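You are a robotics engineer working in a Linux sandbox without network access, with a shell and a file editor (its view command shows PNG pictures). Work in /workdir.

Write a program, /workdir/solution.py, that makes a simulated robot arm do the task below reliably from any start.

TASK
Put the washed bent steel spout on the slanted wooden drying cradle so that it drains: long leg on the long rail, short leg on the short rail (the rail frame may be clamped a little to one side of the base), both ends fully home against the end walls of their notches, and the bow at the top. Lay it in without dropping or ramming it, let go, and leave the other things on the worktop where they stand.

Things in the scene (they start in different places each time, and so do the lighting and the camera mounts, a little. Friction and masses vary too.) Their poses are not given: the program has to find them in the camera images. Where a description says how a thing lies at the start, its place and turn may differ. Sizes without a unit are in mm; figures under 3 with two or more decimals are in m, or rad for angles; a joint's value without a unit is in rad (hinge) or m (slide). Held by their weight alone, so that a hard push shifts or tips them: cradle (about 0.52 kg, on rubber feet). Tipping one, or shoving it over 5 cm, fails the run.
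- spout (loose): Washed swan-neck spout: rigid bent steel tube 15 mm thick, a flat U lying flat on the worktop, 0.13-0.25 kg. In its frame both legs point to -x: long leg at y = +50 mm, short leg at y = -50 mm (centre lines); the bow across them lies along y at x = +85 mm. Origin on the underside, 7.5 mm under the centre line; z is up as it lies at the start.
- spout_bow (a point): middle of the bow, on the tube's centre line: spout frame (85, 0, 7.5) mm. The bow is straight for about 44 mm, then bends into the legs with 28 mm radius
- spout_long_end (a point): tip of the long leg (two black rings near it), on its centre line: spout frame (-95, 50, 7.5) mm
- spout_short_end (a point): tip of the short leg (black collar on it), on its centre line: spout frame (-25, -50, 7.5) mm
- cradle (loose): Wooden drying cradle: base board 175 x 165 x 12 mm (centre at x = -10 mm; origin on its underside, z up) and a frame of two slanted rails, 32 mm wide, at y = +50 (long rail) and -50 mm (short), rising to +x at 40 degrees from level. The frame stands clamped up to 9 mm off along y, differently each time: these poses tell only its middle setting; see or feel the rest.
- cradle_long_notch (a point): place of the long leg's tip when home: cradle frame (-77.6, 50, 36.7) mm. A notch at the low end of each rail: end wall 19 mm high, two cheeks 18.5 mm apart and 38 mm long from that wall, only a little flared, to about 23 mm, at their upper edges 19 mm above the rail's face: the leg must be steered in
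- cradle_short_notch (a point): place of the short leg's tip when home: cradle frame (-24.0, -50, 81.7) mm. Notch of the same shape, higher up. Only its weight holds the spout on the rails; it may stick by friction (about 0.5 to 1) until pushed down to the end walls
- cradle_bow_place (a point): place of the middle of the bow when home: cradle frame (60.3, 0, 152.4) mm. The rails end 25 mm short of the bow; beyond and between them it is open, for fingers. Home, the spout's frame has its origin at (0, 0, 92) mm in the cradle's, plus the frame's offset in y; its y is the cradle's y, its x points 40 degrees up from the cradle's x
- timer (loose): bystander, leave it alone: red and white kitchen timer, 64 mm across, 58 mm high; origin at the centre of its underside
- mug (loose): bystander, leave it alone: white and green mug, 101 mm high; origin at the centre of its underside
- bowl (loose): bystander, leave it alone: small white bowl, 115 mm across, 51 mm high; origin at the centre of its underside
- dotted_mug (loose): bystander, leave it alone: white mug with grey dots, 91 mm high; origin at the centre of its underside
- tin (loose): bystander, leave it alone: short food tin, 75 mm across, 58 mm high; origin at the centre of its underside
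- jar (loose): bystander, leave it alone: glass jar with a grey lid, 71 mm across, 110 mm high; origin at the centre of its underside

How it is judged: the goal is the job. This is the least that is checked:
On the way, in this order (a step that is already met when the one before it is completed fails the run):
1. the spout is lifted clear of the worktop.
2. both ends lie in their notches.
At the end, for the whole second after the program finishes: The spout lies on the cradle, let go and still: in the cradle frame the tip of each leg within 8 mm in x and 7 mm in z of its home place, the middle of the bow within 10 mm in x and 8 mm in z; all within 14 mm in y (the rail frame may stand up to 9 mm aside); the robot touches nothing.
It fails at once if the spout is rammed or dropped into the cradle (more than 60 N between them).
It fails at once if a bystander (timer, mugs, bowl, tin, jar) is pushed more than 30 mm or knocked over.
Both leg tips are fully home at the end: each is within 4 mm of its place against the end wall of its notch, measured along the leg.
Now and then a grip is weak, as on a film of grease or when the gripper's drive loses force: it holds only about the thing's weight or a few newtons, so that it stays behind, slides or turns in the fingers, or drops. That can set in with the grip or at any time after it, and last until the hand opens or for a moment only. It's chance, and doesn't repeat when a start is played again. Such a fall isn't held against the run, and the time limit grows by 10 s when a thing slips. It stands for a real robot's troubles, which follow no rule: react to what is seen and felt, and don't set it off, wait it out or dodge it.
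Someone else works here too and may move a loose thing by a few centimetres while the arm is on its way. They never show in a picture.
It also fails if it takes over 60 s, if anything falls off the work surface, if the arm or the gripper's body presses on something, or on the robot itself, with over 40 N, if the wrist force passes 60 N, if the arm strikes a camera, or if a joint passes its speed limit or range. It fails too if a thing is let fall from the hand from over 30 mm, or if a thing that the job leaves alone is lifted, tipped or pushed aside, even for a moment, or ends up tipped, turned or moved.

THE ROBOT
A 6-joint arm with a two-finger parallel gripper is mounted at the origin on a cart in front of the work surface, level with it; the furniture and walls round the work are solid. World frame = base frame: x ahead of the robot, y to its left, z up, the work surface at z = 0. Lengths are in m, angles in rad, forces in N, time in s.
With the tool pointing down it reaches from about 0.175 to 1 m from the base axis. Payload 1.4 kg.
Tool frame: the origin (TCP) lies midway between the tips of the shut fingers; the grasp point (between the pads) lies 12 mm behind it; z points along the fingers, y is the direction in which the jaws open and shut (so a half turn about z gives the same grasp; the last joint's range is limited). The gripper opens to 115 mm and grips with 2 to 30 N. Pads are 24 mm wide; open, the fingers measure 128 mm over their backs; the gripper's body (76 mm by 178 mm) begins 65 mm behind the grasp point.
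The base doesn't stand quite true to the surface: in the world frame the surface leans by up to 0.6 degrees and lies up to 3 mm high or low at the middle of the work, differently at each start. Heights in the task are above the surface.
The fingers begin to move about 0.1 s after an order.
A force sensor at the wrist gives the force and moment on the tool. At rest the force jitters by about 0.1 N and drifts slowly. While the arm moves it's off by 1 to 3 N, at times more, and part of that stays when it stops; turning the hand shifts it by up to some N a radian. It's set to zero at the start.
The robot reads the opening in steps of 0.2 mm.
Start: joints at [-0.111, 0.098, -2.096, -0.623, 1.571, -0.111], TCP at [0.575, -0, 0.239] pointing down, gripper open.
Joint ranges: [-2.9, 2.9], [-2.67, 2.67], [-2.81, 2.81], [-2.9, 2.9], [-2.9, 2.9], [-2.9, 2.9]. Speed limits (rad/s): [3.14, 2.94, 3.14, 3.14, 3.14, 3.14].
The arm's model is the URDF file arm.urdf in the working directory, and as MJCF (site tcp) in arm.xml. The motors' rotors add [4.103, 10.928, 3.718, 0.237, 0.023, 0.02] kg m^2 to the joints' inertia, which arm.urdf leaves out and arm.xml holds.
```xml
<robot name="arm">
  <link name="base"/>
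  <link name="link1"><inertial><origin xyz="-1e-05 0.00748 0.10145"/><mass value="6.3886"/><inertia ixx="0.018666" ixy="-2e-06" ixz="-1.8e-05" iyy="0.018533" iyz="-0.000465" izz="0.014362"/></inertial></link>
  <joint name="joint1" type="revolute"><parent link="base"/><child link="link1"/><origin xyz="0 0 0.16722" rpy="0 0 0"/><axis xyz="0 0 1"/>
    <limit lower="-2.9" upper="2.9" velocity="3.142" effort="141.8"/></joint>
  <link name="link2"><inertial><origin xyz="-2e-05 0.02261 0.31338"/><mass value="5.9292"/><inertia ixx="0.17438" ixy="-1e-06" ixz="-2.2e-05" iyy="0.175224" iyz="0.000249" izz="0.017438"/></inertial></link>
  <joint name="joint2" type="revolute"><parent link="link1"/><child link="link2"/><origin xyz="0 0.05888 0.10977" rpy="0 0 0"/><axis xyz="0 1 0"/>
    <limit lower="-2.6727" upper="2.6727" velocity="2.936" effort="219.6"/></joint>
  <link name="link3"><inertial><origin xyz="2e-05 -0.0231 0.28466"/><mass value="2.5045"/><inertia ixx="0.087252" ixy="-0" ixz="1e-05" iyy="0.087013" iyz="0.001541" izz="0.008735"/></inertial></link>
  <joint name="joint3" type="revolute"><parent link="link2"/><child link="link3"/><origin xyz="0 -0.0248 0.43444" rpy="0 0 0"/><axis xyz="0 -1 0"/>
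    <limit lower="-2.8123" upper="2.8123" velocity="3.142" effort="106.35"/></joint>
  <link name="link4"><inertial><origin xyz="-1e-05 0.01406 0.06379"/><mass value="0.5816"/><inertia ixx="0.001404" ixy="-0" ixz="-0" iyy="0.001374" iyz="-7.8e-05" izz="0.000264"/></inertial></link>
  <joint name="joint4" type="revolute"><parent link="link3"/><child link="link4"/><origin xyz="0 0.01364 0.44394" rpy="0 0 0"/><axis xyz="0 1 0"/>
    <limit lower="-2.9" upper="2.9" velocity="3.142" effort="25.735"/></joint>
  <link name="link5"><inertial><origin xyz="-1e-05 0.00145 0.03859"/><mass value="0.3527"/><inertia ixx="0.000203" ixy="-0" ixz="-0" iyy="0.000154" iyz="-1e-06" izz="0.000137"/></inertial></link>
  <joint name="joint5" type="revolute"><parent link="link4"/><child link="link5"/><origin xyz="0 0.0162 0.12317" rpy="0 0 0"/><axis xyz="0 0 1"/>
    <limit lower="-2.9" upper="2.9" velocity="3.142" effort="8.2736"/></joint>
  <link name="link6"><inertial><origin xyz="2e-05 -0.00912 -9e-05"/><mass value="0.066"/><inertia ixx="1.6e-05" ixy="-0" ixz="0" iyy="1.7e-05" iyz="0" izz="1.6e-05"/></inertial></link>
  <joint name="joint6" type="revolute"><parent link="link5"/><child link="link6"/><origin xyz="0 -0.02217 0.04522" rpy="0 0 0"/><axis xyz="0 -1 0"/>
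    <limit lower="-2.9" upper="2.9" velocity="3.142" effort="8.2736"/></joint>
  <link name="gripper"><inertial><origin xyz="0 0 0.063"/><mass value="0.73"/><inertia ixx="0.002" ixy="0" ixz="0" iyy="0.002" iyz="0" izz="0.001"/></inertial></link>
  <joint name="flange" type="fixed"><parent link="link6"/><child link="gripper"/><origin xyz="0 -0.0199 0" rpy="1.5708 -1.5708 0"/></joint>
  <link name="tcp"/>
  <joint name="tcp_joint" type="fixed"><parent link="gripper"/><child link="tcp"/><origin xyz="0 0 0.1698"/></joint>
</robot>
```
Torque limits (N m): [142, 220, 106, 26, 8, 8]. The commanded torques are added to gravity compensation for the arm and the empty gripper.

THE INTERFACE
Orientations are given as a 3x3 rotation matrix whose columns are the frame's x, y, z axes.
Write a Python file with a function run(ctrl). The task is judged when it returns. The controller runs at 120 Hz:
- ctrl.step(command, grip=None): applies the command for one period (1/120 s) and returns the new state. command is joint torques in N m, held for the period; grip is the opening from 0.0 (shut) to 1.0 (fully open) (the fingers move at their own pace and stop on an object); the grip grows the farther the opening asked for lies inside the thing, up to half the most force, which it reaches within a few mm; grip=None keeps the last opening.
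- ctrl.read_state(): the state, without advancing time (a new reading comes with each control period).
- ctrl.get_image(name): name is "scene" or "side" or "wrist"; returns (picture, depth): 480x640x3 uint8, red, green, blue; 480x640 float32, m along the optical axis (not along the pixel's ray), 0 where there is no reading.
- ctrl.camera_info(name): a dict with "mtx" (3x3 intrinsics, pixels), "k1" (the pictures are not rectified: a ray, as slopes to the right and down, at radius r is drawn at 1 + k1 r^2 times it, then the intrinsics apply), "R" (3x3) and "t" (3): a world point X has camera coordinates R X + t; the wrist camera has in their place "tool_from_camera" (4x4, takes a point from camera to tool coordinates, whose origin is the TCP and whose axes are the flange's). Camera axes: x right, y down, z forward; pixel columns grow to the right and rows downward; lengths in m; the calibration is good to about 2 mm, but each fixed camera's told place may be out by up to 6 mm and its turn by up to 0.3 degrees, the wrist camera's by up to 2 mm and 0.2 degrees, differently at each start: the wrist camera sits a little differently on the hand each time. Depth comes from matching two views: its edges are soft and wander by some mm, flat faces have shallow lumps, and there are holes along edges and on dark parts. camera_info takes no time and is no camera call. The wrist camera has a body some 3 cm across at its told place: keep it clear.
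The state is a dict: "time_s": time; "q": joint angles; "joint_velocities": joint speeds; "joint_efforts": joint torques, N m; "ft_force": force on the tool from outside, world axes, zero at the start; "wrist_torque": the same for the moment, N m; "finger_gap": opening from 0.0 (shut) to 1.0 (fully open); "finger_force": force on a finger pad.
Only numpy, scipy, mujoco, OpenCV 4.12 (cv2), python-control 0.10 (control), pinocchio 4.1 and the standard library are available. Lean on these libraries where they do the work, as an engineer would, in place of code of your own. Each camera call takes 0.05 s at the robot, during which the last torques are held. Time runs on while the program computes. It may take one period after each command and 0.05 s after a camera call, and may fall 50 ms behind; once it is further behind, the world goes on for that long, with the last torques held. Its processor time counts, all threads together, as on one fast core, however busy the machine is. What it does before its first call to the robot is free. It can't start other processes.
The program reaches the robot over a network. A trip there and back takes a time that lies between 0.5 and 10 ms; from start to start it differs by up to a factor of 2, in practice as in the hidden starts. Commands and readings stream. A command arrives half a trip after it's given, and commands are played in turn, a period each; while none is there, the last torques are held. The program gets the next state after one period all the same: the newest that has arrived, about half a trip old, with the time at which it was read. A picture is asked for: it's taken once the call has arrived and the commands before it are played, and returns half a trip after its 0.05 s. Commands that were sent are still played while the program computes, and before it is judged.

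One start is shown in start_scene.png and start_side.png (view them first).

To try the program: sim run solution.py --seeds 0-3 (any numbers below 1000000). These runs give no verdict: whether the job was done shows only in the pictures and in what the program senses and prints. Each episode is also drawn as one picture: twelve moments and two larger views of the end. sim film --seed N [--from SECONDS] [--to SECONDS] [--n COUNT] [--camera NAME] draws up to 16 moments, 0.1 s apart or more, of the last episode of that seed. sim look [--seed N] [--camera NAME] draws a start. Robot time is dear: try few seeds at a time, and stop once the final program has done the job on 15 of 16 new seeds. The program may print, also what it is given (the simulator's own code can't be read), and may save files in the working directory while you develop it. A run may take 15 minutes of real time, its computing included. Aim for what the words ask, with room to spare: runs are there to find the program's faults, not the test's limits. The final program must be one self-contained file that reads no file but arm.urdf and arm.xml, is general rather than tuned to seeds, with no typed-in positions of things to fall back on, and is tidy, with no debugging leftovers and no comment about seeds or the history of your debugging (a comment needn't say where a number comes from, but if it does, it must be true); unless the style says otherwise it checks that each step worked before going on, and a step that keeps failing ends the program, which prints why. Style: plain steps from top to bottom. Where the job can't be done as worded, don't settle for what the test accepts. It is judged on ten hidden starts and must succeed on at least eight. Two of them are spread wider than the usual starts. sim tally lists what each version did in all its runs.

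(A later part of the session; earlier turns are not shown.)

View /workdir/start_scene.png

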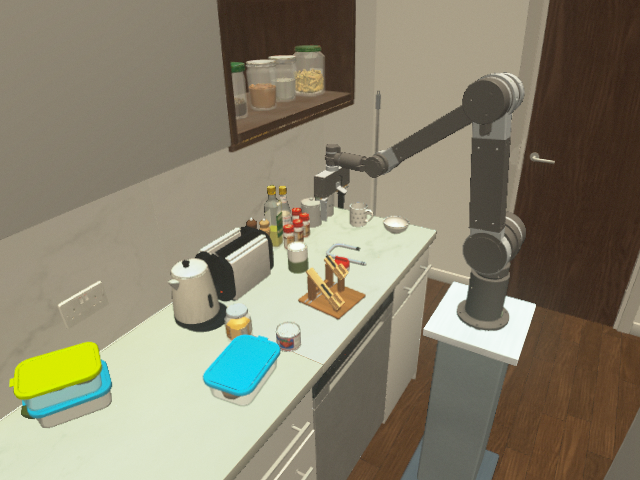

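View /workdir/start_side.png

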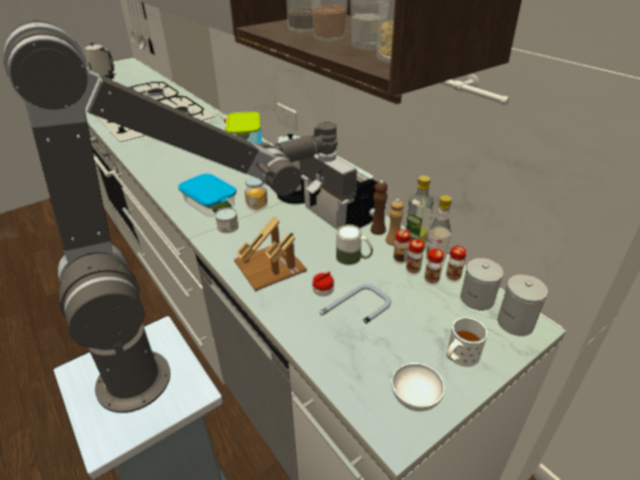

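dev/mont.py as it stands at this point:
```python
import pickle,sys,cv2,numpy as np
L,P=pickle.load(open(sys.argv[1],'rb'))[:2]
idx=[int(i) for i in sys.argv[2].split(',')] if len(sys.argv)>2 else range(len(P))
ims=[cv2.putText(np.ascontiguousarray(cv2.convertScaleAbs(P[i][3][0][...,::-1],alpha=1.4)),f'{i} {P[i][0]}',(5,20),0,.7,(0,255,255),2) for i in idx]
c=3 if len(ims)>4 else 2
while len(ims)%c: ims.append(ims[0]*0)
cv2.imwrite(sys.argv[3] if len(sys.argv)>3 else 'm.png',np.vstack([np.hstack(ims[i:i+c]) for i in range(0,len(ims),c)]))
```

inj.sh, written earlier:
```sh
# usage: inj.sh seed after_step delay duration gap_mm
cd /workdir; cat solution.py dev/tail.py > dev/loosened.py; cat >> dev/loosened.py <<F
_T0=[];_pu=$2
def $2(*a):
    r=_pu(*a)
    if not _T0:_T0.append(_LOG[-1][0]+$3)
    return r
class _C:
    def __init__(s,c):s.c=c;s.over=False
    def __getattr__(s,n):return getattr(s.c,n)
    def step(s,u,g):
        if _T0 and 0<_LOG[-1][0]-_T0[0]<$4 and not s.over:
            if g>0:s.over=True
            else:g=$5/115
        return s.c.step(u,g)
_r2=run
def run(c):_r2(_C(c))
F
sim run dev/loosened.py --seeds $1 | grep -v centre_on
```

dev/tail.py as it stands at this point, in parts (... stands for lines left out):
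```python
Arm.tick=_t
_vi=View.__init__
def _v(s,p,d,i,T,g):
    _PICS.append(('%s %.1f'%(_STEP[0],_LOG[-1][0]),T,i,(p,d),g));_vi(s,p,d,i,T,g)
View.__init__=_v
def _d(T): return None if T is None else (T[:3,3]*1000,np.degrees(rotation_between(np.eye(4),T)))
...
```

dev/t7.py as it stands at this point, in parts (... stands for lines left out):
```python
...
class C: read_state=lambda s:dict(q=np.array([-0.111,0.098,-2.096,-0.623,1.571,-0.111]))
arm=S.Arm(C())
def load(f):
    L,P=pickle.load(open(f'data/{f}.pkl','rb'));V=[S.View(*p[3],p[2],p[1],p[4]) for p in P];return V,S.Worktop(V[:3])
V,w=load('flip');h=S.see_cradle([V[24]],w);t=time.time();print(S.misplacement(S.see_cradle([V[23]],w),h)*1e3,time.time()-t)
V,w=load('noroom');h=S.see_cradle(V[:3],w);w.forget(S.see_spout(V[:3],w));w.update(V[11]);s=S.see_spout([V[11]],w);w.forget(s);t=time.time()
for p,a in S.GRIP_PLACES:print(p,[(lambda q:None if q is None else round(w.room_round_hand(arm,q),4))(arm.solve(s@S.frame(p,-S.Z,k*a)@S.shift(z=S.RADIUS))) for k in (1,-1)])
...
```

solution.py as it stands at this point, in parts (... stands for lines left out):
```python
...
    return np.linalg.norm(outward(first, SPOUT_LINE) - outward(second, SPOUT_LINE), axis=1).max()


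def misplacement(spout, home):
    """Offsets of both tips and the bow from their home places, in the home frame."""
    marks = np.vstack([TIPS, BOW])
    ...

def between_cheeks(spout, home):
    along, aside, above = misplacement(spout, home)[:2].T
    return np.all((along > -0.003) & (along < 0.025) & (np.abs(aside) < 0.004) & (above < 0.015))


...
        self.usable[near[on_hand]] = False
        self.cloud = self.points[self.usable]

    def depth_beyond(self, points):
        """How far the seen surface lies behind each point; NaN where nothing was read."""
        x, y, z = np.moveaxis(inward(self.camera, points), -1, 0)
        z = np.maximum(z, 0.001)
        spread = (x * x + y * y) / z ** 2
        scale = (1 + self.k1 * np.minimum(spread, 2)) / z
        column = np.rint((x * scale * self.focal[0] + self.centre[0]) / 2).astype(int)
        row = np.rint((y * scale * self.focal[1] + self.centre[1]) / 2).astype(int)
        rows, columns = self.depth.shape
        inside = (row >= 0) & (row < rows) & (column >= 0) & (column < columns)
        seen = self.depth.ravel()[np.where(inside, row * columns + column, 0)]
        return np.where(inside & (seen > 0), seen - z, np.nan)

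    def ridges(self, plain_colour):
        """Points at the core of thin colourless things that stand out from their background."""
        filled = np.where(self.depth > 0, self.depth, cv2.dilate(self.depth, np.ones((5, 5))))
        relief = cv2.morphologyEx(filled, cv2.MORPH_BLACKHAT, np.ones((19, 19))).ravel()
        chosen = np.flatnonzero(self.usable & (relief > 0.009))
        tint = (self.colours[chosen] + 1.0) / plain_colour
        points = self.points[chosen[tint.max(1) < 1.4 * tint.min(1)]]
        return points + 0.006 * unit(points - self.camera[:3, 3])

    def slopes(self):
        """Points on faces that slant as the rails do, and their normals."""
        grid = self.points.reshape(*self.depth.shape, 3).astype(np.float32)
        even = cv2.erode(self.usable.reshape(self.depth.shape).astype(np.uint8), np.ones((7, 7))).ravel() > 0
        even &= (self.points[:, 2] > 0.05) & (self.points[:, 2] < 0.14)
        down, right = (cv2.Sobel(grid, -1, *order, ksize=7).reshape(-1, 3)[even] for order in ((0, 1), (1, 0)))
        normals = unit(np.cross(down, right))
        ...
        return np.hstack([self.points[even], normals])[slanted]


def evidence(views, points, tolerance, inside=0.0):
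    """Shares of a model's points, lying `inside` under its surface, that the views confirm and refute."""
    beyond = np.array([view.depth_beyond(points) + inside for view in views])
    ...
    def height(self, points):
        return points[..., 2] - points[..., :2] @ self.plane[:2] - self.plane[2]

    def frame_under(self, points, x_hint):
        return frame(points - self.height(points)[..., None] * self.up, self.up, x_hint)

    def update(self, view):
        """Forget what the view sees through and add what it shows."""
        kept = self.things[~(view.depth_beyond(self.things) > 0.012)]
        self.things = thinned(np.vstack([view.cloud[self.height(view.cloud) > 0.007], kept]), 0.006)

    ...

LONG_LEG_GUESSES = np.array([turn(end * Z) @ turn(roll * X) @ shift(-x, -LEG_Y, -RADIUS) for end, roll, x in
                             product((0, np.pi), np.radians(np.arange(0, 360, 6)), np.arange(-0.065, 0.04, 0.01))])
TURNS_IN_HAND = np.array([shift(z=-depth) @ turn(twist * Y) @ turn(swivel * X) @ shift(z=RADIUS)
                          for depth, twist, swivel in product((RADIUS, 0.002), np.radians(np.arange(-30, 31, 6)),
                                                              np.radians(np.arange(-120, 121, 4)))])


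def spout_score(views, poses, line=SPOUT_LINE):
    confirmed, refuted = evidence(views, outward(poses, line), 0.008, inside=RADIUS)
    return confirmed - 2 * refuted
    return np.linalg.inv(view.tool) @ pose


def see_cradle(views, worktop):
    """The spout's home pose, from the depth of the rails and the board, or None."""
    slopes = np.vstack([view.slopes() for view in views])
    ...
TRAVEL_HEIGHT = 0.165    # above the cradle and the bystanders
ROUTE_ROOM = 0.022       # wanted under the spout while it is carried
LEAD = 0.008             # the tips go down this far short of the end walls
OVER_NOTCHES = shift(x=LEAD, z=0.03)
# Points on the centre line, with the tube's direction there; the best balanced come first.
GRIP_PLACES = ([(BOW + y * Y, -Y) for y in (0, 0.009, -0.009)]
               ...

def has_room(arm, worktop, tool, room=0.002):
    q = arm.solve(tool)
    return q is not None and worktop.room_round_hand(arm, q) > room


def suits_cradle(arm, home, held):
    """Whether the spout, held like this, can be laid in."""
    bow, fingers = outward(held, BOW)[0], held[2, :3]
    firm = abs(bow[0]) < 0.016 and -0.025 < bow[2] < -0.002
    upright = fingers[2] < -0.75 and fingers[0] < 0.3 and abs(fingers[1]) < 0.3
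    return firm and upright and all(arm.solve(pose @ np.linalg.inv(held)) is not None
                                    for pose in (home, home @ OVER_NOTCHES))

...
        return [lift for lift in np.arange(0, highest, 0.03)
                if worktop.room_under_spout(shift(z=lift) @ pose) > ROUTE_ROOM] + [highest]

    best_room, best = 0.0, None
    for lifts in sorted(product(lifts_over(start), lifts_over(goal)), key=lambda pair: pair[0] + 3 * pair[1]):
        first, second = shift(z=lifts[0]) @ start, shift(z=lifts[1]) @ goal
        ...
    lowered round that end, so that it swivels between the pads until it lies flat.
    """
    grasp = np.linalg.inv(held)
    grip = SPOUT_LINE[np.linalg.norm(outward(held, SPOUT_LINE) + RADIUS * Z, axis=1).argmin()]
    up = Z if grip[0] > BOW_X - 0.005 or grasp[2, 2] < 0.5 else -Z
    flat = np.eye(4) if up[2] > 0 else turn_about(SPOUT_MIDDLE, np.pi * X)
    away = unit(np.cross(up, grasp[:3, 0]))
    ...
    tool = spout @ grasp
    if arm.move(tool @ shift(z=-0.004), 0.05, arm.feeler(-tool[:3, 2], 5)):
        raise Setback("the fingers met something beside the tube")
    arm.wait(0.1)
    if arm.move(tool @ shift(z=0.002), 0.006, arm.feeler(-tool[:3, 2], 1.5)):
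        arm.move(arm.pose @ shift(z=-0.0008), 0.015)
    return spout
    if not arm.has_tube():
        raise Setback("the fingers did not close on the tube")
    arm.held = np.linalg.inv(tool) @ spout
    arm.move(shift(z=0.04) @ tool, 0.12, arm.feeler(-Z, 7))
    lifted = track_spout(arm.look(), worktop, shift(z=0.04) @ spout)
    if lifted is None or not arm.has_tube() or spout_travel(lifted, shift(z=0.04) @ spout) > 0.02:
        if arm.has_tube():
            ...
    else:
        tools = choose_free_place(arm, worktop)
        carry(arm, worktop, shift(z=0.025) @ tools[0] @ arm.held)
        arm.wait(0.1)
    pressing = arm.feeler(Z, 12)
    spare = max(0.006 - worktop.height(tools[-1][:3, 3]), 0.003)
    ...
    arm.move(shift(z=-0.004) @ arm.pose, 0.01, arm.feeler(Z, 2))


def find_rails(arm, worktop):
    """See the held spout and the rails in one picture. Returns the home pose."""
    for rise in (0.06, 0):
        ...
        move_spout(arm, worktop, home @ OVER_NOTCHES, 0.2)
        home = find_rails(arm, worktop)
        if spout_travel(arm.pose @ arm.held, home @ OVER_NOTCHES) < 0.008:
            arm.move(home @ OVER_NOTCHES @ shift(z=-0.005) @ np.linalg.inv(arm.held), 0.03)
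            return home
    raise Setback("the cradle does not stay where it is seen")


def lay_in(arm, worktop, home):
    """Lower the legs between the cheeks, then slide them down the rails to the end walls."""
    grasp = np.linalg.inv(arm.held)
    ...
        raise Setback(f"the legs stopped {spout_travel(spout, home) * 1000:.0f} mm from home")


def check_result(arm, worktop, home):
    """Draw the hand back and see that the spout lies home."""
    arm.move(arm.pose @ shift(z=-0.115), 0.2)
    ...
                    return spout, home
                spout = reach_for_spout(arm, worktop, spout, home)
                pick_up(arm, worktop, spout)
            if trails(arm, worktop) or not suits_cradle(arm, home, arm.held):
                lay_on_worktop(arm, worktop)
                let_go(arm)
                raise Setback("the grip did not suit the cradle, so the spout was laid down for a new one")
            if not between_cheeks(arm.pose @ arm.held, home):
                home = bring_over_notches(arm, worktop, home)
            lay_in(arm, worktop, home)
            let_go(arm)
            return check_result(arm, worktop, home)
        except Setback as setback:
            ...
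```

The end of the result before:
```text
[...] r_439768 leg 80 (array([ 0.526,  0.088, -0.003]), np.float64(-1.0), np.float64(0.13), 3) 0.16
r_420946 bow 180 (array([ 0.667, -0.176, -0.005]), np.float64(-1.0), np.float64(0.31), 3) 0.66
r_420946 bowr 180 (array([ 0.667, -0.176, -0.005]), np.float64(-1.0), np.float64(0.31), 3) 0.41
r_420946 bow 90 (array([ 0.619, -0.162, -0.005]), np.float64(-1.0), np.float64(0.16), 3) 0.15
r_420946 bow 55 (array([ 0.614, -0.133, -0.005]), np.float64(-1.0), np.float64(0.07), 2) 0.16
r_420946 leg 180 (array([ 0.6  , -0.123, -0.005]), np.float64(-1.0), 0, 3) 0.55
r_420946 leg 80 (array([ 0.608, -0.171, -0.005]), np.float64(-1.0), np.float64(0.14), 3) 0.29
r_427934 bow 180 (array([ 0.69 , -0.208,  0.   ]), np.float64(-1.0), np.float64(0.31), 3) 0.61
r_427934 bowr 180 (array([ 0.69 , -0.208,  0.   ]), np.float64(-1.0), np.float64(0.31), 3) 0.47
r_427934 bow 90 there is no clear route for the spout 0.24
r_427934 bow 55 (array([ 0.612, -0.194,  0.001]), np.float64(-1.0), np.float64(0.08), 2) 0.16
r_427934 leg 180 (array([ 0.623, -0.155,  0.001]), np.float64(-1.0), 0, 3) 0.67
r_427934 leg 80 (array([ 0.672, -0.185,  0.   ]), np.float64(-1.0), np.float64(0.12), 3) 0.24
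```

```bash
cd /workdir; sed -i 's/best_room, best = 0.0, None/best_room, best = -0.015, None/' solution.py; sh dev/inj.sh 8 pick_up 1.7 0.35 14.83; sh dev/inj.sh 9 find_rails 0.9 30 14.85;  sh dev/inj.sh 10 find_rails 0.0 0.4 15.1
```

```text
seed 8: ran (23.02 s, 0.23 s of it while the program computed)
  peaks (forces smoothed over 0.04 s; joint_speed as a share of its limit): {'wrist_N': 8.94, 'joint_speed': 0.41}; upsets: ['spout was moved 16 mm at 4.8 s']
  printed:
      3.7 find_things ((([553.76, -57.69,   0.71]), ([  -0.2 ,    0.32, -107.42])), (([521.54, 209.21,   0.86]), ([-0.1 ,  0.25, -5.74])))
      3.7 choose_grasp (([85.,  0.,  0.]), ([ 0.,  0., -1.]), ([0., 1., 0.]))
      5.2 choose_grasp (([85.,  0.,  0.]), ([ 0.,  0., -1.]), ([0., 1., 0.]))
      8.9 reach_for_spout (([563.27, -44.96,  -0.12]), ([  -0.24,    0.1 , -107.73]))
      10.2 pick_up (([-0.27, -0.92, -6.6 ]), ([ 0.39,  0.1 , -0.16]))
      10.2 choose_route [0.159, 0.178]
      12.7 check_grip (([-0.36, -0.72, -2.35]), ([36.15, -5.87, -3.52]))
    12.7 s: the spout has turned in the fingers
      12.9 check_grip (([-0.31, -0.74, -2.36]), ([36.17, -5.82, -3.44]))
      12.9 choose_route [0.211, 0.16, 0.13]
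      15.5 check_grip (([-0.39, -0.74, -2.36]), ([36.25, -5.89, -3.58]))
      15.5 find_rails (([520.1 , 209.53,   0.45]), ([-0.06,  0.19, -6.14]))
      16.1 check_grip (([-0.32, -0.76, -2.39]), ([36.19, -5.83, -3.51]))
      16.1 find_rails (([520.23, 209.37,   0.45]), ([-0.09,  0.14, -6.19]))
      16.5 bring_over_notches [-1.09  0.64  0.21 -1.72  0.2   0.84 -1.41 -0.49  0.79]
      19.8 check_grip (([-0.23, -0.8 , -2.35]), ([35.78, -5.89, -3.37]))
      19.8 lay_in [-0.72 -0.    0.47 -0.57  0.11 -0.23 -0.64  0.28 -0.54]
      21.6 check_result (([-1.08, -0.98,  0.75, -0.47, -0.55,  0.52, -0.78,  0.12, -0.22]), 'cradle', ([0.55, 0.22, 0.03]))
    Done: the tips are seen -1.1 and -0.5 mm from their places along the legs.
    data/r_440725.pkl
seed 8 drawn, picture: /workdir/pics/film_18_8.png
1 run
seed 9: stopped at 30.16 s: the program stopped with an error, or used up its computing time (30.16 s, 1.08 s of it while the program computed)
  peaks (forces smoothed over 0.04 s; joint_speed as a share of its limit): {'wrist_N': 7.05, 'joint_speed': 0.6}; upsets: ['spout was moved 22 mm at 6.0 s']
  printed:
    Traceback (most recent call last):
      File "/workdir/dev/loosened.py", line 1111, in run
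        def run(c):_r2(_C(c))
                   ~~~^^^^^^^
      File "/workdir/dev/loosened.py", line 1096, in run
        n='data/r_%d.pkl'%(abs(ctrl.camera_info('side')['t'][0])*1e6);print(n);_pk.dump((np.array(_LOG),_PICS),open(n,'wb'))
                                                                               ~~~~~~~~^^^^^^^^^^^^^^^^^^^^^^^^^^^^^^^^^^^^^
    OSError: [Errno 27] File too large
      3.8 find_things ((([489.41, 163.36,  -0.85]), ([ -0.3 ,   0.22, -54.71])), (([ 622.53, -178.76,    0.42]), ([-0.25,  0.33, 19.07])))
      3.8 choose_grasp (([85.,  0.,  0.]), ([ 0.,  0., -1.]), ([ 0., -1.,  0.]))
      6.6 choose_grasp (([85.,  0.,  0.]), ([ 0.,  0., -1.]), ([ 0., -1.,  0.]))
      10.4 reach_for_spout (([467.11, 153.29,  -0.47]), ([ -0.6 ,   0.48, -54.41]))
      11.6 pick_up (([ 0.2 ,  0.99, -6.4 ]), ([ 0.34, -0.03,  0.11]))
      11.6 choose_route [0.129, 0.178]
      14.4 check_grip (([ 0.44,  0.93, -6.24]), ([ 0.25, -0.02,  0.27]))
      14.4 find_rails (([ 620.59, -179.49,    0.05]), ([-0.33,  0.41, 19.18]))
      15.6 check_grip (([ 0.16,  1.08, -6.31]), ([ 0.75,  0.09, -0.03]))
      15.6 find_rails (([ 620.89, -179.12,   -0.38]), ([-0.26,  0.47, 19.1 ]))
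      16.1 bring_over_notches [-1.63  0.14  0.56 -1.59  0.16  0.33 -1.61  0.2   0.1 ]
    19.9 s: the spout cannot be made out in the hand
    20.1 s: the spout cannot be made out in the hand
    20.3 s: the spout cannot be made out in the hand
      20.4 check_grip (([-0.54,  2.31, -0.37]), ([-5.54,  6.43, -1.84]))
      20.4 choose_route [0.211, 0.085, 0.025]
      21.1 check_grip (([-1.03,  3.85,  4.29]), ([-5.22, 12.11, -3.7 ]))
    21.2 s: the spout has turned in the fingers
      21.4 check_grip (([-0.07,  3.7 ,  5.43]), ([-6.01, 12.52, -2.7 ]))
      21.4 choose_route [0.206, 0.085, 0.025]
      22.1 check_grip (([-1.18,  1.59,  4.9 ]), ([-5.08, 12.18, -3.45]))
      22.6 check_grip (([-1.31,  2.26,  4.57]), ([-4.91, 12.12, -3.53]))
      23.1 check_grip (([-1.13,  2.6 ,  4.66]), ([-5.11, 11.98, -3.6 ]))
    23.2 s: the spout keeps catching on something
      23.4 check_grip (([-1.25,  2.11,  4.77]), ([-5.07, 12.08, -3.69]))
      23.4 choose_route [0.207, 0.085, 0.025]
      24.1 check_grip (([-1.1 ,  2.66,  4.82]), ([-5.06, 12.1 , -3.44]))
      24.6 check_grip (([-1.1 ,  2.71,  4.46]), ([-4.75, 12.01, -3.58]))
      25.1 check_grip (([-1.4 ,  1.94,  4.05]), ([-4.41, 11.59, -3.79]))
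    25.2 s: the spout keeps catching on something
      25.4 check_grip (([-1.45,  2.42,  4.05]), ([-4.41, 11.8 , -3.65]))
      25.4 choose_route [0.207, 0.085, 0.025]
      26.1 check_grip (([-1.98,  1.71,  3.86]), ([-3.96, 11.54, -4.07]))
      26.6 check_grip (([-1.57,  1.5 ,  4.19]), ([-4.01, 11.66, -3.86]))
      27.2 check_grip (([-1.7 ,  1.33,  3.77]), ([-3.63, 11.56, -3.73]))
    27.2 s: the spout keeps catching on something
      27.4 check_grip (([-1.68,  1.79,  4.23]), ([-4.1 , 11.61, -3.82]))
      27.4 choose_route [0.207, 0.085, 0.025]
      28.2 check_grip (([-3.  ,  1.89,  1.71]), ([ 0.75,  8.61, -5.11]))
      28.8 check_grip (([-3.27,  1.85,  1.08]), ([ 1.68,  8.04, -5.72]))
    30.1 s: the spout has slipped out of the fingers
    Stopped: 8 attempts failed; in the last, the spout has slipped out of the fingers.
    data/r_443753.pkl
seed 9 drawn, picture: /workdir/pics/film_19_9.png
1 run
seed 10: ran (24.52 s, 2.63 s of it while the program computed)
  peaks (forces smoothed over 0.04 s; joint_speed as a share of its limit): {'wrist_N': 6.12, 'joint_speed': 0.6}
  printed:
      3.8 find_things ((([ 550.09, -261.16,   -1.28]), ([0.27, 0.48, 5.21])), (([496.07, 226.05,   1.88]), ([ 0.28,  0.23, 15.63])))
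      3.8 choose_grasp (([85.,  0.,  0.]), ([ 0.,  0., -1.]), ([ 0., -1.,  0.]))
      8.6 reach_for_spout (([ 550.79, -262.91,   -1.23]), ([0.18, 0.35, 5.08]))
      9.9 pick_up (([-0.37, -0.94, -4.93]), ([ 0.42,  0.13, -0.22]))
      9.9 choose_route [0.098, 0.179]
      12.9 check_grip (([-0.29, -0.87, -5.06]), ([ 0.46, -0.01, -0.12]))
      12.9 find_rails (([496.96, 225.02,   1.59]), ([ 0.31,  0.17, 15.61]))
    13.5 s: the spout has slipped out of the fingers
      15.1 find_again (([766.44, 248.63,  59.61]), ([ 62.04, -72.46, -63.13]))
    15.2 s: there is no room for the hand anywhere on the spout
      16.1 find_again (([752.24, 259.07,  80.01]), ([66.09, 71.34, 66.03]))
      16.1 choose_grasp (([10.  , 42.5 ,  7.51]), ([ 0., -1.,  0.]), ([1., 0., 0.]))
    18.7 s: there is no room for the hand anywhere on the spout
      20.0 find_again (([973.11, 261.46, 148.33]), ([ 57.95, -74.45, -58.71]))
    20.1 s: there is no room for the hand anywhere on the spout
      20.7 find_again (([973.21, 263.9 , 148.32]), ([ 57.48, -74.97, -58.21]))
    20.8 s: there is no room for the hand anywhere on the spout
      21.4 find_again (([973.45, 268.08, 147.48]), ([ 57.91, -75.24, -58.29]))
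    21.5 s: there is no room for the hand anywhere on the spout
      22.1 find_again (([973.29, 263.12, 148.13]), ([ 57.6 , -75.03, -58.34]))
    22.1 s: there is no room for the hand anywhere on the spout
      22.7 find_again (([973.24, 264.86, 148.78]), ([ 57.87, -74.78, -58.45]))
    22.7 s: there is no room for the hand anywhere on the spout
    Stopped: 8 attempts failed; in the last, there is no room for the hand anywhere on the spout.
    data/r_427525.pkl
seed 10 drawn, picture: /workdir/pics/film_20_10.png
1 run
```

```bash
cd /workdir; sim film --seed 9 --from 16 --to 22.6 --n 12 --camera wrist; cp data/r_427525.pkl data/false.pkl; python3 dev/mont.py data/false.pkl 7,8,9,10,11,12; ls -la data | tail -20
```

View /workdir/pics/part_3_9.png

View /workdir/m.png

View /workdir/pics/film_20_10.png

```text
picture: /workdir/pics/part_3_9.png
total 530280
drwxr-xr-x 2 agent agent     4096 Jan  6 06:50 .
drwxr-xr-x 7 agent agent     4096 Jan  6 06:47 ..
-rw-r--r-- 1 agent agent      256 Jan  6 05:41 H.npy
-rw-r--r-- 1 agent agent 39129373 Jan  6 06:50 false.pkl
-rw-r--r-- 1 agent agent 59364224 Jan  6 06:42 flip.pkl
-rw-r--r-- 1 agent agent 32750029 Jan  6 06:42 noroom.pkl
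-rw-r--r-- 1 agent agent  6453065 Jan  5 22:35 p0.pkl
-rw-r--r-- 1 agent agent 36192686 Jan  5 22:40 p1.pkl
-rw-r--r-- 1 agent agent 21894519 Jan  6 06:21 r_118949.pkl
-rw-r--r-- 1 agent agent 21897687 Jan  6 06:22 r_420946.pkl
-rw-r--r-- 1 agent agent 39129373 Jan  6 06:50 r_427525.pkl
-rw-r--r-- 1 agent agent 21941159 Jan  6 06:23 r_427934.pkl
-rw-r--r-- 1 agent agent 39373323 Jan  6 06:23 r_429422.pkl
-rw-r--r-- 1 agent agent 59364224 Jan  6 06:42 r_437456.pkl
-rw-r--r-- 1 agent agent 32908795 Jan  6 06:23 r_439768.pkl
-rw-r--r-- 1 agent agent 32699524 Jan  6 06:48 r_440725.pkl
-rw-r--r-- 1 agent agent 67108864 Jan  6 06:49 r_443753.pkl
-rw-r--r-- 1 agent agent 32750029 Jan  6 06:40 r_447917.pkl
```

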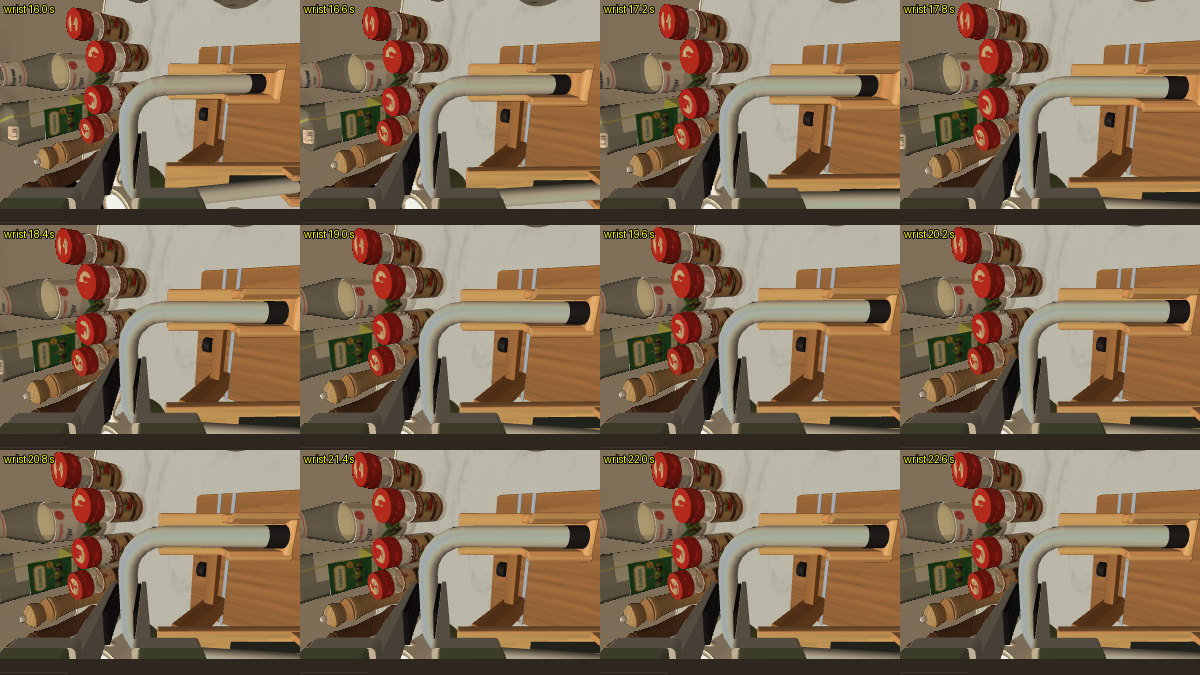

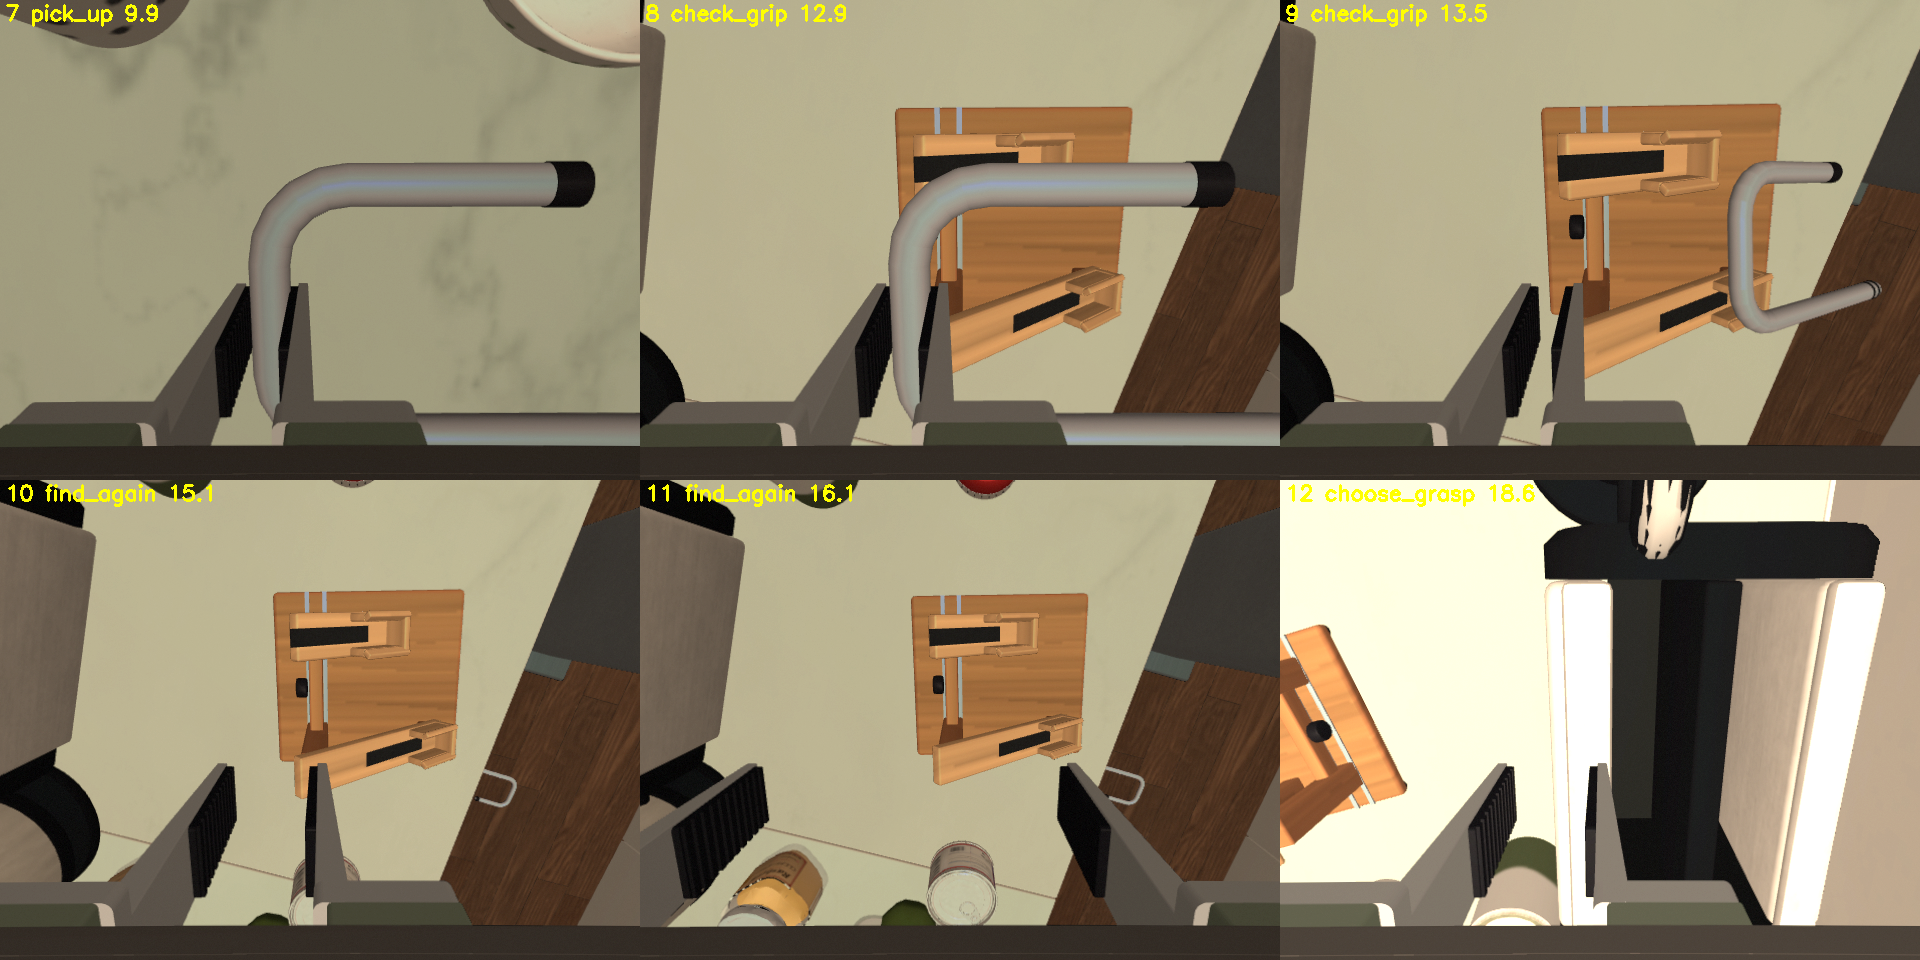

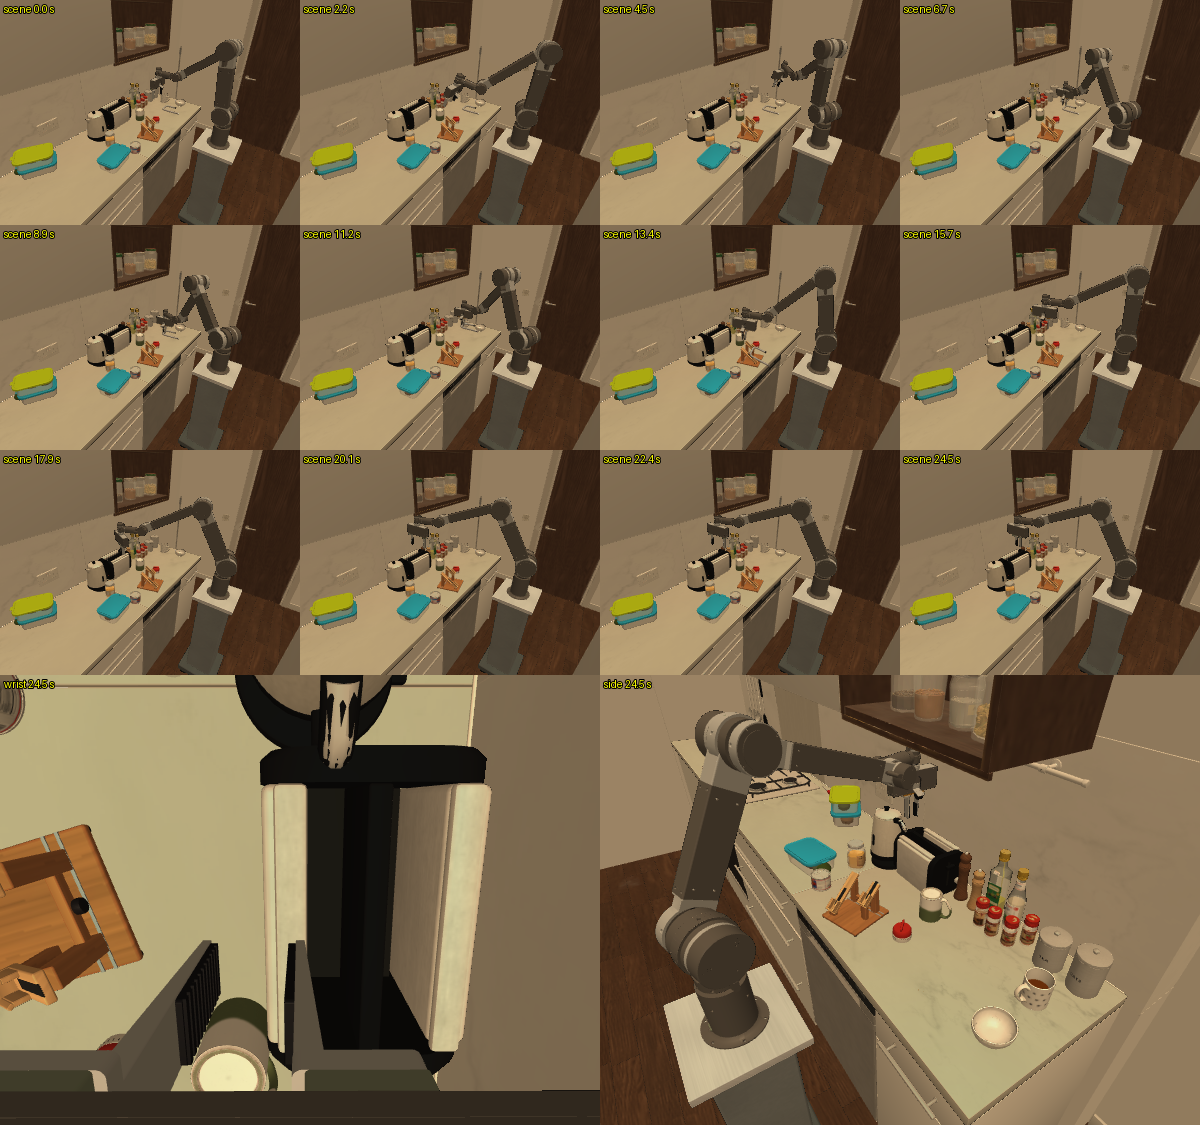

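```bash
cd /workdir; python3 - <<'E'
exec(open('dev/ed.py').read())
between("    def depth_beyond(","    def slopes(",'''    def depth_beyond(self, points):
        """How far the seen surface lies behind each point (NaN where nothing was read), and its colour."""
        x, y, z = np.moveaxis(inward(self.camera, points), -1, 0)
        z = np.maximum(z, 0.001)
        spread = (x * x + y * y) / z ** 2
        scale = (1 + self.k1 * np.minimum(spread, 2)) / z
        column = np.rint((x * scale * self.focal[0] + self.centre[0]) / 2).astype(int)
        row = np.rint((y * scale * self.focal[1] + self.centre[1]) / 2).astype(int)
        rows, columns = self.depth.shape
        inside = (row >= 0) & (row < rows) & (column >= 0) & (column < columns)
        pixels = np.where(inside, row * columns + column, 0)
        seen = self.depth.ravel()[pixels]
        return np.where(inside & (seen > 0), seen - z, np.nan), self.colours[pixels]

    def ridges(self, worktop):
        """Points at the core of thin grey things that stand out from their background."""
        filled = np.where(self.depth > 0, self.depth, cv2.dilate(self.depth, np.ones((5, 5))))
        relief = cv2.morphologyEx(filled, cv2.MORPH_BLACKHAT, np.ones((19, 19))).ravel()
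        chosen = self.usable & (relief > 0.009)
        points = self.points[chosen][worktop.is_grey(self.colours[chosen])]
        return points + 0.006 * unit(points - self.camera[:3, 3])

    def grey_things(self, worktop):
        chosen = self.usable & (worktop.height(self.points) > 0.008)
        return self.points[chosen][worktop.is_grey(self.colours[chosen])]

''')
between("def evidence(","def fit(",'''def evidence(views, points, tolerance, inside=0.0, colour_fits=None):
    """Shares of a model's points, lying `inside` under its surface, that the views confirm and refute."""
    beyond, colours = map(np.array, zip(*(view.depth_beyond(points) for view in views)))
    matches = np.abs(beyond + inside) < tolerance
    if colour_fits:
        matches[matches] = colour_fits(colours[matches])
    confirmed = matches.any(0)
    return confirmed.mean(-1), ((beyond + inside > tolerance).any(0) & ~confirmed).mean(-1)


''')
r("view.depth_beyond(self.things) >","view.depth_beyond(self.things)[0] >")
r('''    def frame_under(''','''    def is_grey(self, colours):
        """Whether colours have about the tint that the light gives the pale worktop."""
        tint = colours / self.colour + 0.05
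        return tint.max(-1) < 1.4 * tint.min(-1)

    def frame_under(''')
between("def spout_score(","def see_cradle(",'''def spout_evidence(views, worktop, poses, line=SPOUT_LINE):
    return evidence(views, outward(poses, line), 0.008, RADIUS, worktop.is_grey)


def spout_score(views, worktop, poses, line=SPOUT_LINE):
    confirmed, refuted = spout_evidence(views, worktop, poses, line)
    return confirmed - 2 * refuted


def track_spout(view, worktop, expected):
    """Pose of the spout if it is within a few mm of where it is expected, else None."""
    pose = fit(spout_distance, expected, view.grey_things(worktop), (0.008, 0.004, 0.002))
    confirmed, refuted = spout_evidence([view], worktop, pose)
    return pose if confirmed > 0.25 and refuted < 0.035 else None


def see_spout(views, worktop):
    """Pose of the spout, wherever and however it lies, or None. Each straight ridge is tried as its long leg."""
    ridges = np.vstack([view.ridges(worktop) for view in views])
    ridges = thinned(ridges[(worktop.height(ridges) > 0.002) & (worktop.height(ridges) < 0.22)], 0.005)
    scored = []
    for middle, direction in straight_runs(ridges, 8):
        guesses = frame(middle, np.cross(direction, np.cross(worktop.up, direction)), direction) @ LONG_LEG_GUESSES
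        guesses = guesses[worktop.height(outward(guesses, TIPS)).min(1) > -0.003]
        if len(guesses):
            scores = spout_score(views, worktop, guesses, SPOUT_LINE_COARSE)
            scored.append((scores.max(), guesses[scores.argmax()]))
    cloud = np.vstack([view.grey_things(worktop) for view in views])
    best_score, best = 0.0, None
    for _, guess in sorted(scored, key=lambda pair: -pair[0])[:4]:
        pose = fit(spout_distance, guess, cloud)
        score = spout_score(views, worktop, pose)
        on_ridges = np.mean(cKDTree(ridges).query(outward(pose, SPOUT_LINE))[0] < 0.006)
        if score > 0.55 and on_ridges > 0.45 and score + on_ridges > best_score:
            best_score, best = score + on_ridges, pose
    return best


def see_held_spout(view, worktop, held):
    """Pose of the spout in the tool frame, allowing for a turn between the pads, or None."""
    pose = track_spout(view, worktop, view.tool @ held)
    if pose is None:
        grip = outward(held, grip_point(held))[0]
        guesses = view.tool @ TURNS_IN_HAND @ shift(z=-grip[2]) @ held
        guess = guesses[spout_score([view], worktop, guesses).argmax()]
        pose = fit(spout_distance, guess, view.grey_things(worktop))
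        if spout_score([view], worktop, pose) < 0.08:
            return None
    return np.linalg.inv(view.tool) @ pose


''')
r("turn(swivel * X) @ shift(z=RADIUS)","turn(swivel * X)")
r("    grip = SPOUT_LINE[np.linalg.norm(outward(held, SPOUT_LINE) + RADIUS * Z, axis=1).argmin()]\n","    grip = grip_point(held)\n")
r('''def misplacement(''','''def grip_point(held):
    """The point of the centre line that lies between the pads, for a spout at `held` in the tool frame."""
    return SPOUT_LINE[np.linalg.norm(outward(held, SPOUT_LINE) + RADIUS * Z, axis=1).argmin()]


def misplacement(''')
r("OVER_NOTCHES = shift(x=LEAD, z=0.03)","OVER_NOTCHES = shift(x=0.027, z=0.03)    # plumb above home, so that a spout that slips lands in the notches")
r("(along < 0.025)","(along < 0.034)")
r("home @ OVER_NOTCHES @ shift(z=-0.005) @","shift(z=-0.006) @ home @ OVER_NOTCHES @")
r("    firm = abs(bow[0]) < 0.016 and -0.025 < bow[2] < -0.002\n","    by_bow = np.linalg.norm(bow + RADIUS * Z) < 0.02\n")
r("return firm and upright","return by_bow and upright")
r('''is not None
                                    for pose in (home,''','''is not None
                                      for pose in (home,''')
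between("    arm.wait(0.1)\n    on_rails, at_walls","def check_result",'''    along, normal = home[:3, 0], home[:3, 2]
    arm.wait(0.1)
    if not arm.move(home @ shift(x=LEAD, z=0.003) @ grasp, 0.035, arm.feeler(normal, 2.5)):
        arm.wait(0.1)
        on_rails, at_walls = arm.feeler(normal, 2.5), arm.feeler(along, 3.2)
        arm.move(home @ shift(x=LEAD, z=-0.002) @ grasp, 0.008, on_rails)
        level = misplacement(arm.pose @ arm.held, home)[2, 2] + 0.0004
        arm.move(home @ shift(x=LEAD, z=level) @ grasp, 0.01)
        arm.move(home @ shift(x=-0.0038, z=level) @ grasp, 0.009, at_walls)
        arm.move(arm.pose, 0.01)
    check_grip(arm, worktop)
    spout = arm.pose @ arm.held
    if not between_cheeks(spout, home):
        arm.move(shift(z=0.04) @ arm.pose, 0.1, arm.feeler(-Z, 9))
    if not is_home(spout, home):
        raise Setback(f"the legs stopped {spout_travel(spout, home) * 1000:.0f} mm from home")


''')
between("            if trails(arm, worktop) or not","            lay_in(arm",'''            if not between_cheeks(arm.pose @ arm.held, home):
                regrip_if_needed(arm, worktop, home)
                home = bring_over_notches(arm, worktop, home)
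''')
r('''def find_rails(''','''def regrip_if_needed(arm, worktop, home):
    """End the attempt with the spout flat on the worktop if it cannot be laid in as it is held."""
    if trails(arm, worktop) or not suits_cradle(arm, home, arm.held):
        lay_on_worktop(arm, worktop)
        let_go(arm)
        raise Setback("the grip did not suit the cradle, so the spout was laid down for a new one")


def find_rails(''')
r('''    arm.move(shift(z=0.04) @ tool, 0.12, arm.feeler(-Z, 7))
''','''    lies_free = worktop.height(outward(spout, SPOUT_LINE)).max() < 2 * RADIUS
    speed, snag = (0.12, 7) if lies_free else (0.04, 4.5)
    arm.move(shift(z=0.04) @ tool, speed, arm.feeler(-Z, snag))
''')
E
python3 - <<'E'
s=open('/workdir/dev/tail.py').read()
s=s.replace("    _PICS.append(","    if 'R' not in i:_PICS.append(").replace("(p,d),g));_vi","(p,d),g))\n    _vi").replace("(np.array(_LOG),_PICS)","(np.array(_LOG),_PICS[:28])")
open('/workdir/dev/tail.py','w').write(s)
E
cat > dev/t9.py <<'E'
exec(open('dev/t7.py').read().split("V,w=load('flip')")[0])
from scipy.spatial import cKDTree
for f in ('false','flip','noroom','r_118949','r_429422','r_439768','r_420946','r_427934','r_440725'):
    L,P=pickle.load(open(f'data/{f}.pkl','rb'));P=[p for p in P if 'R' not in p[2]];V=[S.View(*p[3],p[2],p[1],p[4]) for p in P];w=S.Worktop(V[:3]);print(f,w.colour)
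    for tag,vs in [('survey',V[:3])]+[(p[0],[v]) for p,v in zip(P,V) if p[4]>.02 and p[1][2,3]>.12]:
        t=time.time();s=S.see_spout(vs,w);t=time.time()-t
        if s is None:print('   ',tag,None);continue
        R=S.thinned(np.vstack([v.ridges(w) for v in vs]),.005);v=vs[-1];k=abs(S.spout_distance(S.inward(s,v.cloud)))<.001;ti=v.colours[v.usable][k]/w.colour+.05
        print('   ',tag,s[:3,3],round(S.spout_score(vs,w,s),2),np.mean(cKDTree(R).query(S.outward(s,S.SPOUT_LINE))[0]<.006).round(2),k.any() and np.percentile(ti.max(1)/ti.min(1),[50,90]),round(t,2))
E
python3 -m pyflakes solution.py; OPENBLAS_NUM_THREADS=1 python3 dev/t9.py
```

```text
false [120. 116.  94.]
    survey [ 0.55  -0.261 -0.001] 0.97 1.0 [1.127 1.311] 0.18
    find_things 0.6 [ 0.55  -0.261 -0.002] 0.78 1.0 [1.125 1.236] 0.04
    find_things 2.0 [0.751 0.266 0.053] 0.94 0.5 [1.1   1.111] 0.07
    find_things 3.8 [ 0.55  -0.261 -0.001] 0.69 1.0 [1.128 1.311] 0.1
    choose_grasp 5.7 [ 0.551 -0.263 -0.001] 0.78 1.0 [1.129 1.358] 0.06
    find_again 15.1 [0.767 0.258 0.06 ] 0.88 0.49 [1.097 1.109] 0.05
    find_again 16.1 [0.752 0.259 0.08 ] 0.82 0.5 [1.098 1.109] 0.06
    choose_grasp 18.6 [0.919 0.253 0.113] 0.64 0.49 [1.09  1.091] 0.06
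    find_again 20.0 [0.973 0.266 0.148] 0.94 0.47 [1.085 1.095] 0.11
    find_again 20.7 [0.973 0.264 0.148] 1.0 0.46 [1.085 1.095] 0.11
    find_again 21.4 [0.973 0.264 0.148] 1.0 0.47 [1.085 1.095] 0.1
    find_again 22.1 [0.973 0.27  0.147] 0.94 0.47 [1.085 1.095] 0.12
    find_again 22.7 [0.973 0.265 0.149] 0.93 0.47 [1.085 1.095] 0.12
flip [130. 129. 132.]
    survey [0.447 0.194 0.001] 1.0 1.0 False 0.15
    find_things 0.1 [0.446 0.194 0.001] 0.69 0.54 [1.096 1.175] 0.03
    find_things 1.5 [0.447 0.195 0.001] 0.93 0.93 [1.098 1.159] 0.07
    find_things 3.3 None
    choose_grasp 5.5 [0.446 0.195 0.001] 0.94 0.97 [1.098 1.175] 0.04
    find_again 14.7 [0.508 0.098 0.043] 1.0 1.0 [1.093 1.153] 0.06
    choose_grasp 16.7 [0.508 0.098 0.044] 0.83 0.88 [1.094 1.167] 0.05
    choose_route 31.0 [0.496 0.2   0.001] 0.93 0.96 [1.099 1.164] 0.04
    choose_grasp 31.5 [0.496 0.2   0.001] 0.93 0.96 [1.099 1.136] 0.04
    find_again 39.5 [0.496 0.201 0.001] 1.0 1.0 [1.098 1.18 ] 0.06
    choose_grasp 40.7 [0.496 0.201 0.001] 0.94 0.96 [1.099 1.147] 0.04
    find_again 47.9 [0.496 0.202 0.001] 1.0 1.0 [1.098 1.183] 0.05
    choose_grasp 49.0 [0.497 0.201 0.001] 0.93 0.96 [1.099 1.171] 0.05
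    check_result 63.0 [ 0.538 -0.113  0.091] 0.92 0.97 [1.09  1.197] 0.1
noroom [138. 139. 142.]
    survey [ 0.512 -0.181  0.002] 1.0 1.0 [1.107 1.161] 0.15
    find_things 0.1 [ 0.512 -0.181  0.002] 0.78 0.81 [1.106 1.153] 0.03
    find_things 1.5 [0.753 0.258 0.053] 0.82 0.53 [1.295 1.315] 0.07
    find_things 3.3 [ 0.512 -0.182  0.003] 1.0 1.0 [1.108 1.148] 0.08
    choose_grasp 4.8 [ 0.512 -0.181  0.002] 0.94 0.96 [1.11  1.143] 0.03
    find_again 11.7 [ 0.512 -0.182  0.002] 0.99 1.0 [1.106 1.169] 0.04
    choose_grasp 12.8 [ 0.512 -0.182  0.002] 0.94 0.97 [1.113 1.157] 0.03
    find_again 21.5 [ 0.562 -0.003  0.001] 1.0 1.0 [1.105 1.169] 0.07
    find_again 22.4 [ 0.562 -0.002  0.001] 1.0 1.0 [1.107 1.153] 0.07
    find_again 23.4 [ 0.563 -0.002  0.001] 1.0 1.0 [1.103 1.162] 0.08
    find_again 24.3 [ 0.563 -0.002  0.001] 0.71 0.72 [1.107 1.149] 0.06
r_118949 [132. 132. 109.]
    survey [0.581 0.241 0.001] 1.0 1.0 False 0.16
    find_things 0.1 [0.581 0.24  0.001] 0.75 0.76 [1.093 1.147] 0.06
    find_things 1.5 [0.581 0.241 0.001] 0.97 1.0 [1.08  1.165] 0.08
    find_things 3.3 None
    reach_for_spout 6.2 [0.581 0.238 0.   ] 0.94 0.99 [1.082 1.135] 0.04
    check_result 18.8 [ 0.609 -0.178  0.093] 0.94 0.97 [1.101 1.136] 0.12
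r_429422 [120. 120. 104.]
    survey [ 0.502 -0.151 -0.002] 0.99 1.0 [1.098 1.257] 0.16
    find_things 0.1 [ 0.502 -0.151 -0.002] 0.82 0.81 [1.095 1.146] 0.04
    find_things 1.5 [0.764 0.261 0.057] 0.64 0.54 [1.119 1.135] 0.08
    find_things 3.2 [ 0.502 -0.152 -0.002] 0.99 1.0 [1.099 1.249] 0.09
    reach_for_spout 5.0 [ 0.518 -0.16  -0.002] 0.97 1.0 [1.1   1.185] 0.04
    reach_for_spout 6.5 [ 0.519 -0.16  -0.002] 0.99 1.0 [1.098 1.157] 0.05
    find_again 15.6 [ 0.529 -0.191 -0.002] 1.0 1.0 [1.095 1.2  ] 0.07
    reach_for_spout 17.2 [ 0.528 -0.19  -0.002] 0.96 0.97 [1.096 1.176] 0.04
    check_result 32.3 [0.613 0.243 0.093] 0.94 0.97 [1.088 1.138] 0.11
r_439768 [139. 125. 106.]
    survey [ 0.565  0.277 -0.002] 0.88 1.0 False 0.13
    find_things 0.1 None
    find_things 1.5 [ 0.565  0.277 -0.002] 0.96 1.0 [1.102 1.264] 0.09
    find_things 3.2 None
    reach_for_spout 5.5 [ 0.564  0.278 -0.003] 0.97 1.0 [1.105 1.242] 0.05
    find_again 15.9 [ 0.527  0.259 -0.003] 0.92 1.0 [1.105 1.271] 0.05
    reach_for_spout 17.6 [ 0.529  0.257 -0.003] 0.92 0.99 [1.106 1.246] 0.04
    check_result 31.6 [ 0.574 -0.252  0.088] 0.9 0.94 [1.107 1.151] 0.11
r_420946 [141. 145. 152.]
    survey [ 0.656 -0.109 -0.005] 1.0 1.0 [1.112 1.186] 0.15
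    find_things 0.1 [ 0.655 -0.109 -0.005] 1.0 1.0 [1.123 1.237] 0.04
    find_things 1.5 [ 0.656 -0.11   0.011] 0.75 0.78 [1.128 1.256] 0.07
    find_things 3.2 [ 0.656 -0.109 -0.004] 1.0 1.0 [1.128 1.228] 0.09
    reach_for_spout 4.9 [ 0.655 -0.108 -0.005] 0.94 0.96 [1.128 1.224] 0.06
    check_result 19.1 [0.597 0.162 0.09 ] 0.93 0.94 [1.106 1.279] 0.09
r_427934 [139. 137. 138.]
    survey [ 0.49  -0.137  0.002] 1.0 1.0 [1.094 1.136] 0.14
    find_things 0.1 [ 0.491 -0.136  0.002] 0.76 0.81 [1.086 1.128] 0.04
    find_things 1.5 None
    find_things 3.2 [ 0.49  -0.136  0.002] 0.99 1.0 [1.096 1.136] 0.09
    reach_for_spout 5.2 [ 0.489 -0.135  0.002] 0.96 0.97 [1.09  1.136] 0.03
    check_result 21.1 [0.545 0.118 0.094] 0.93 0.96 [1.106 1.13 ] 0.08
r_440725 [128. 131. 119.]
    survey [ 0.554 -0.058  0.001] 1.0 1.0 [1.107 1.268] 0.15
    find_things 0.6 [ 0.554 -0.058  0.   ] 0.93 0.94 [1.108 1.288] 0.04
    find_things 1.9 [ 0.553 -0.057  0.001] 0.64 0.65 [1.097 1.192] 0.09
    find_things 3.7 [ 0.554 -0.058  0.001] 0.93 0.96 [1.103 1.262] 0.09
    choose_grasp 5.2 [ 0.563 -0.045  0.   ] 0.96 1.0 [1.108 1.279] 0.03
    choose_grasp 5.8 [ 0.563 -0.045  0.   ] 0.93 0.97 [1.108 1.286] 0.03
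    check_result 21.6 [0.52  0.21  0.092] 0.93 0.99 [1.083 1.183] 0.07
```

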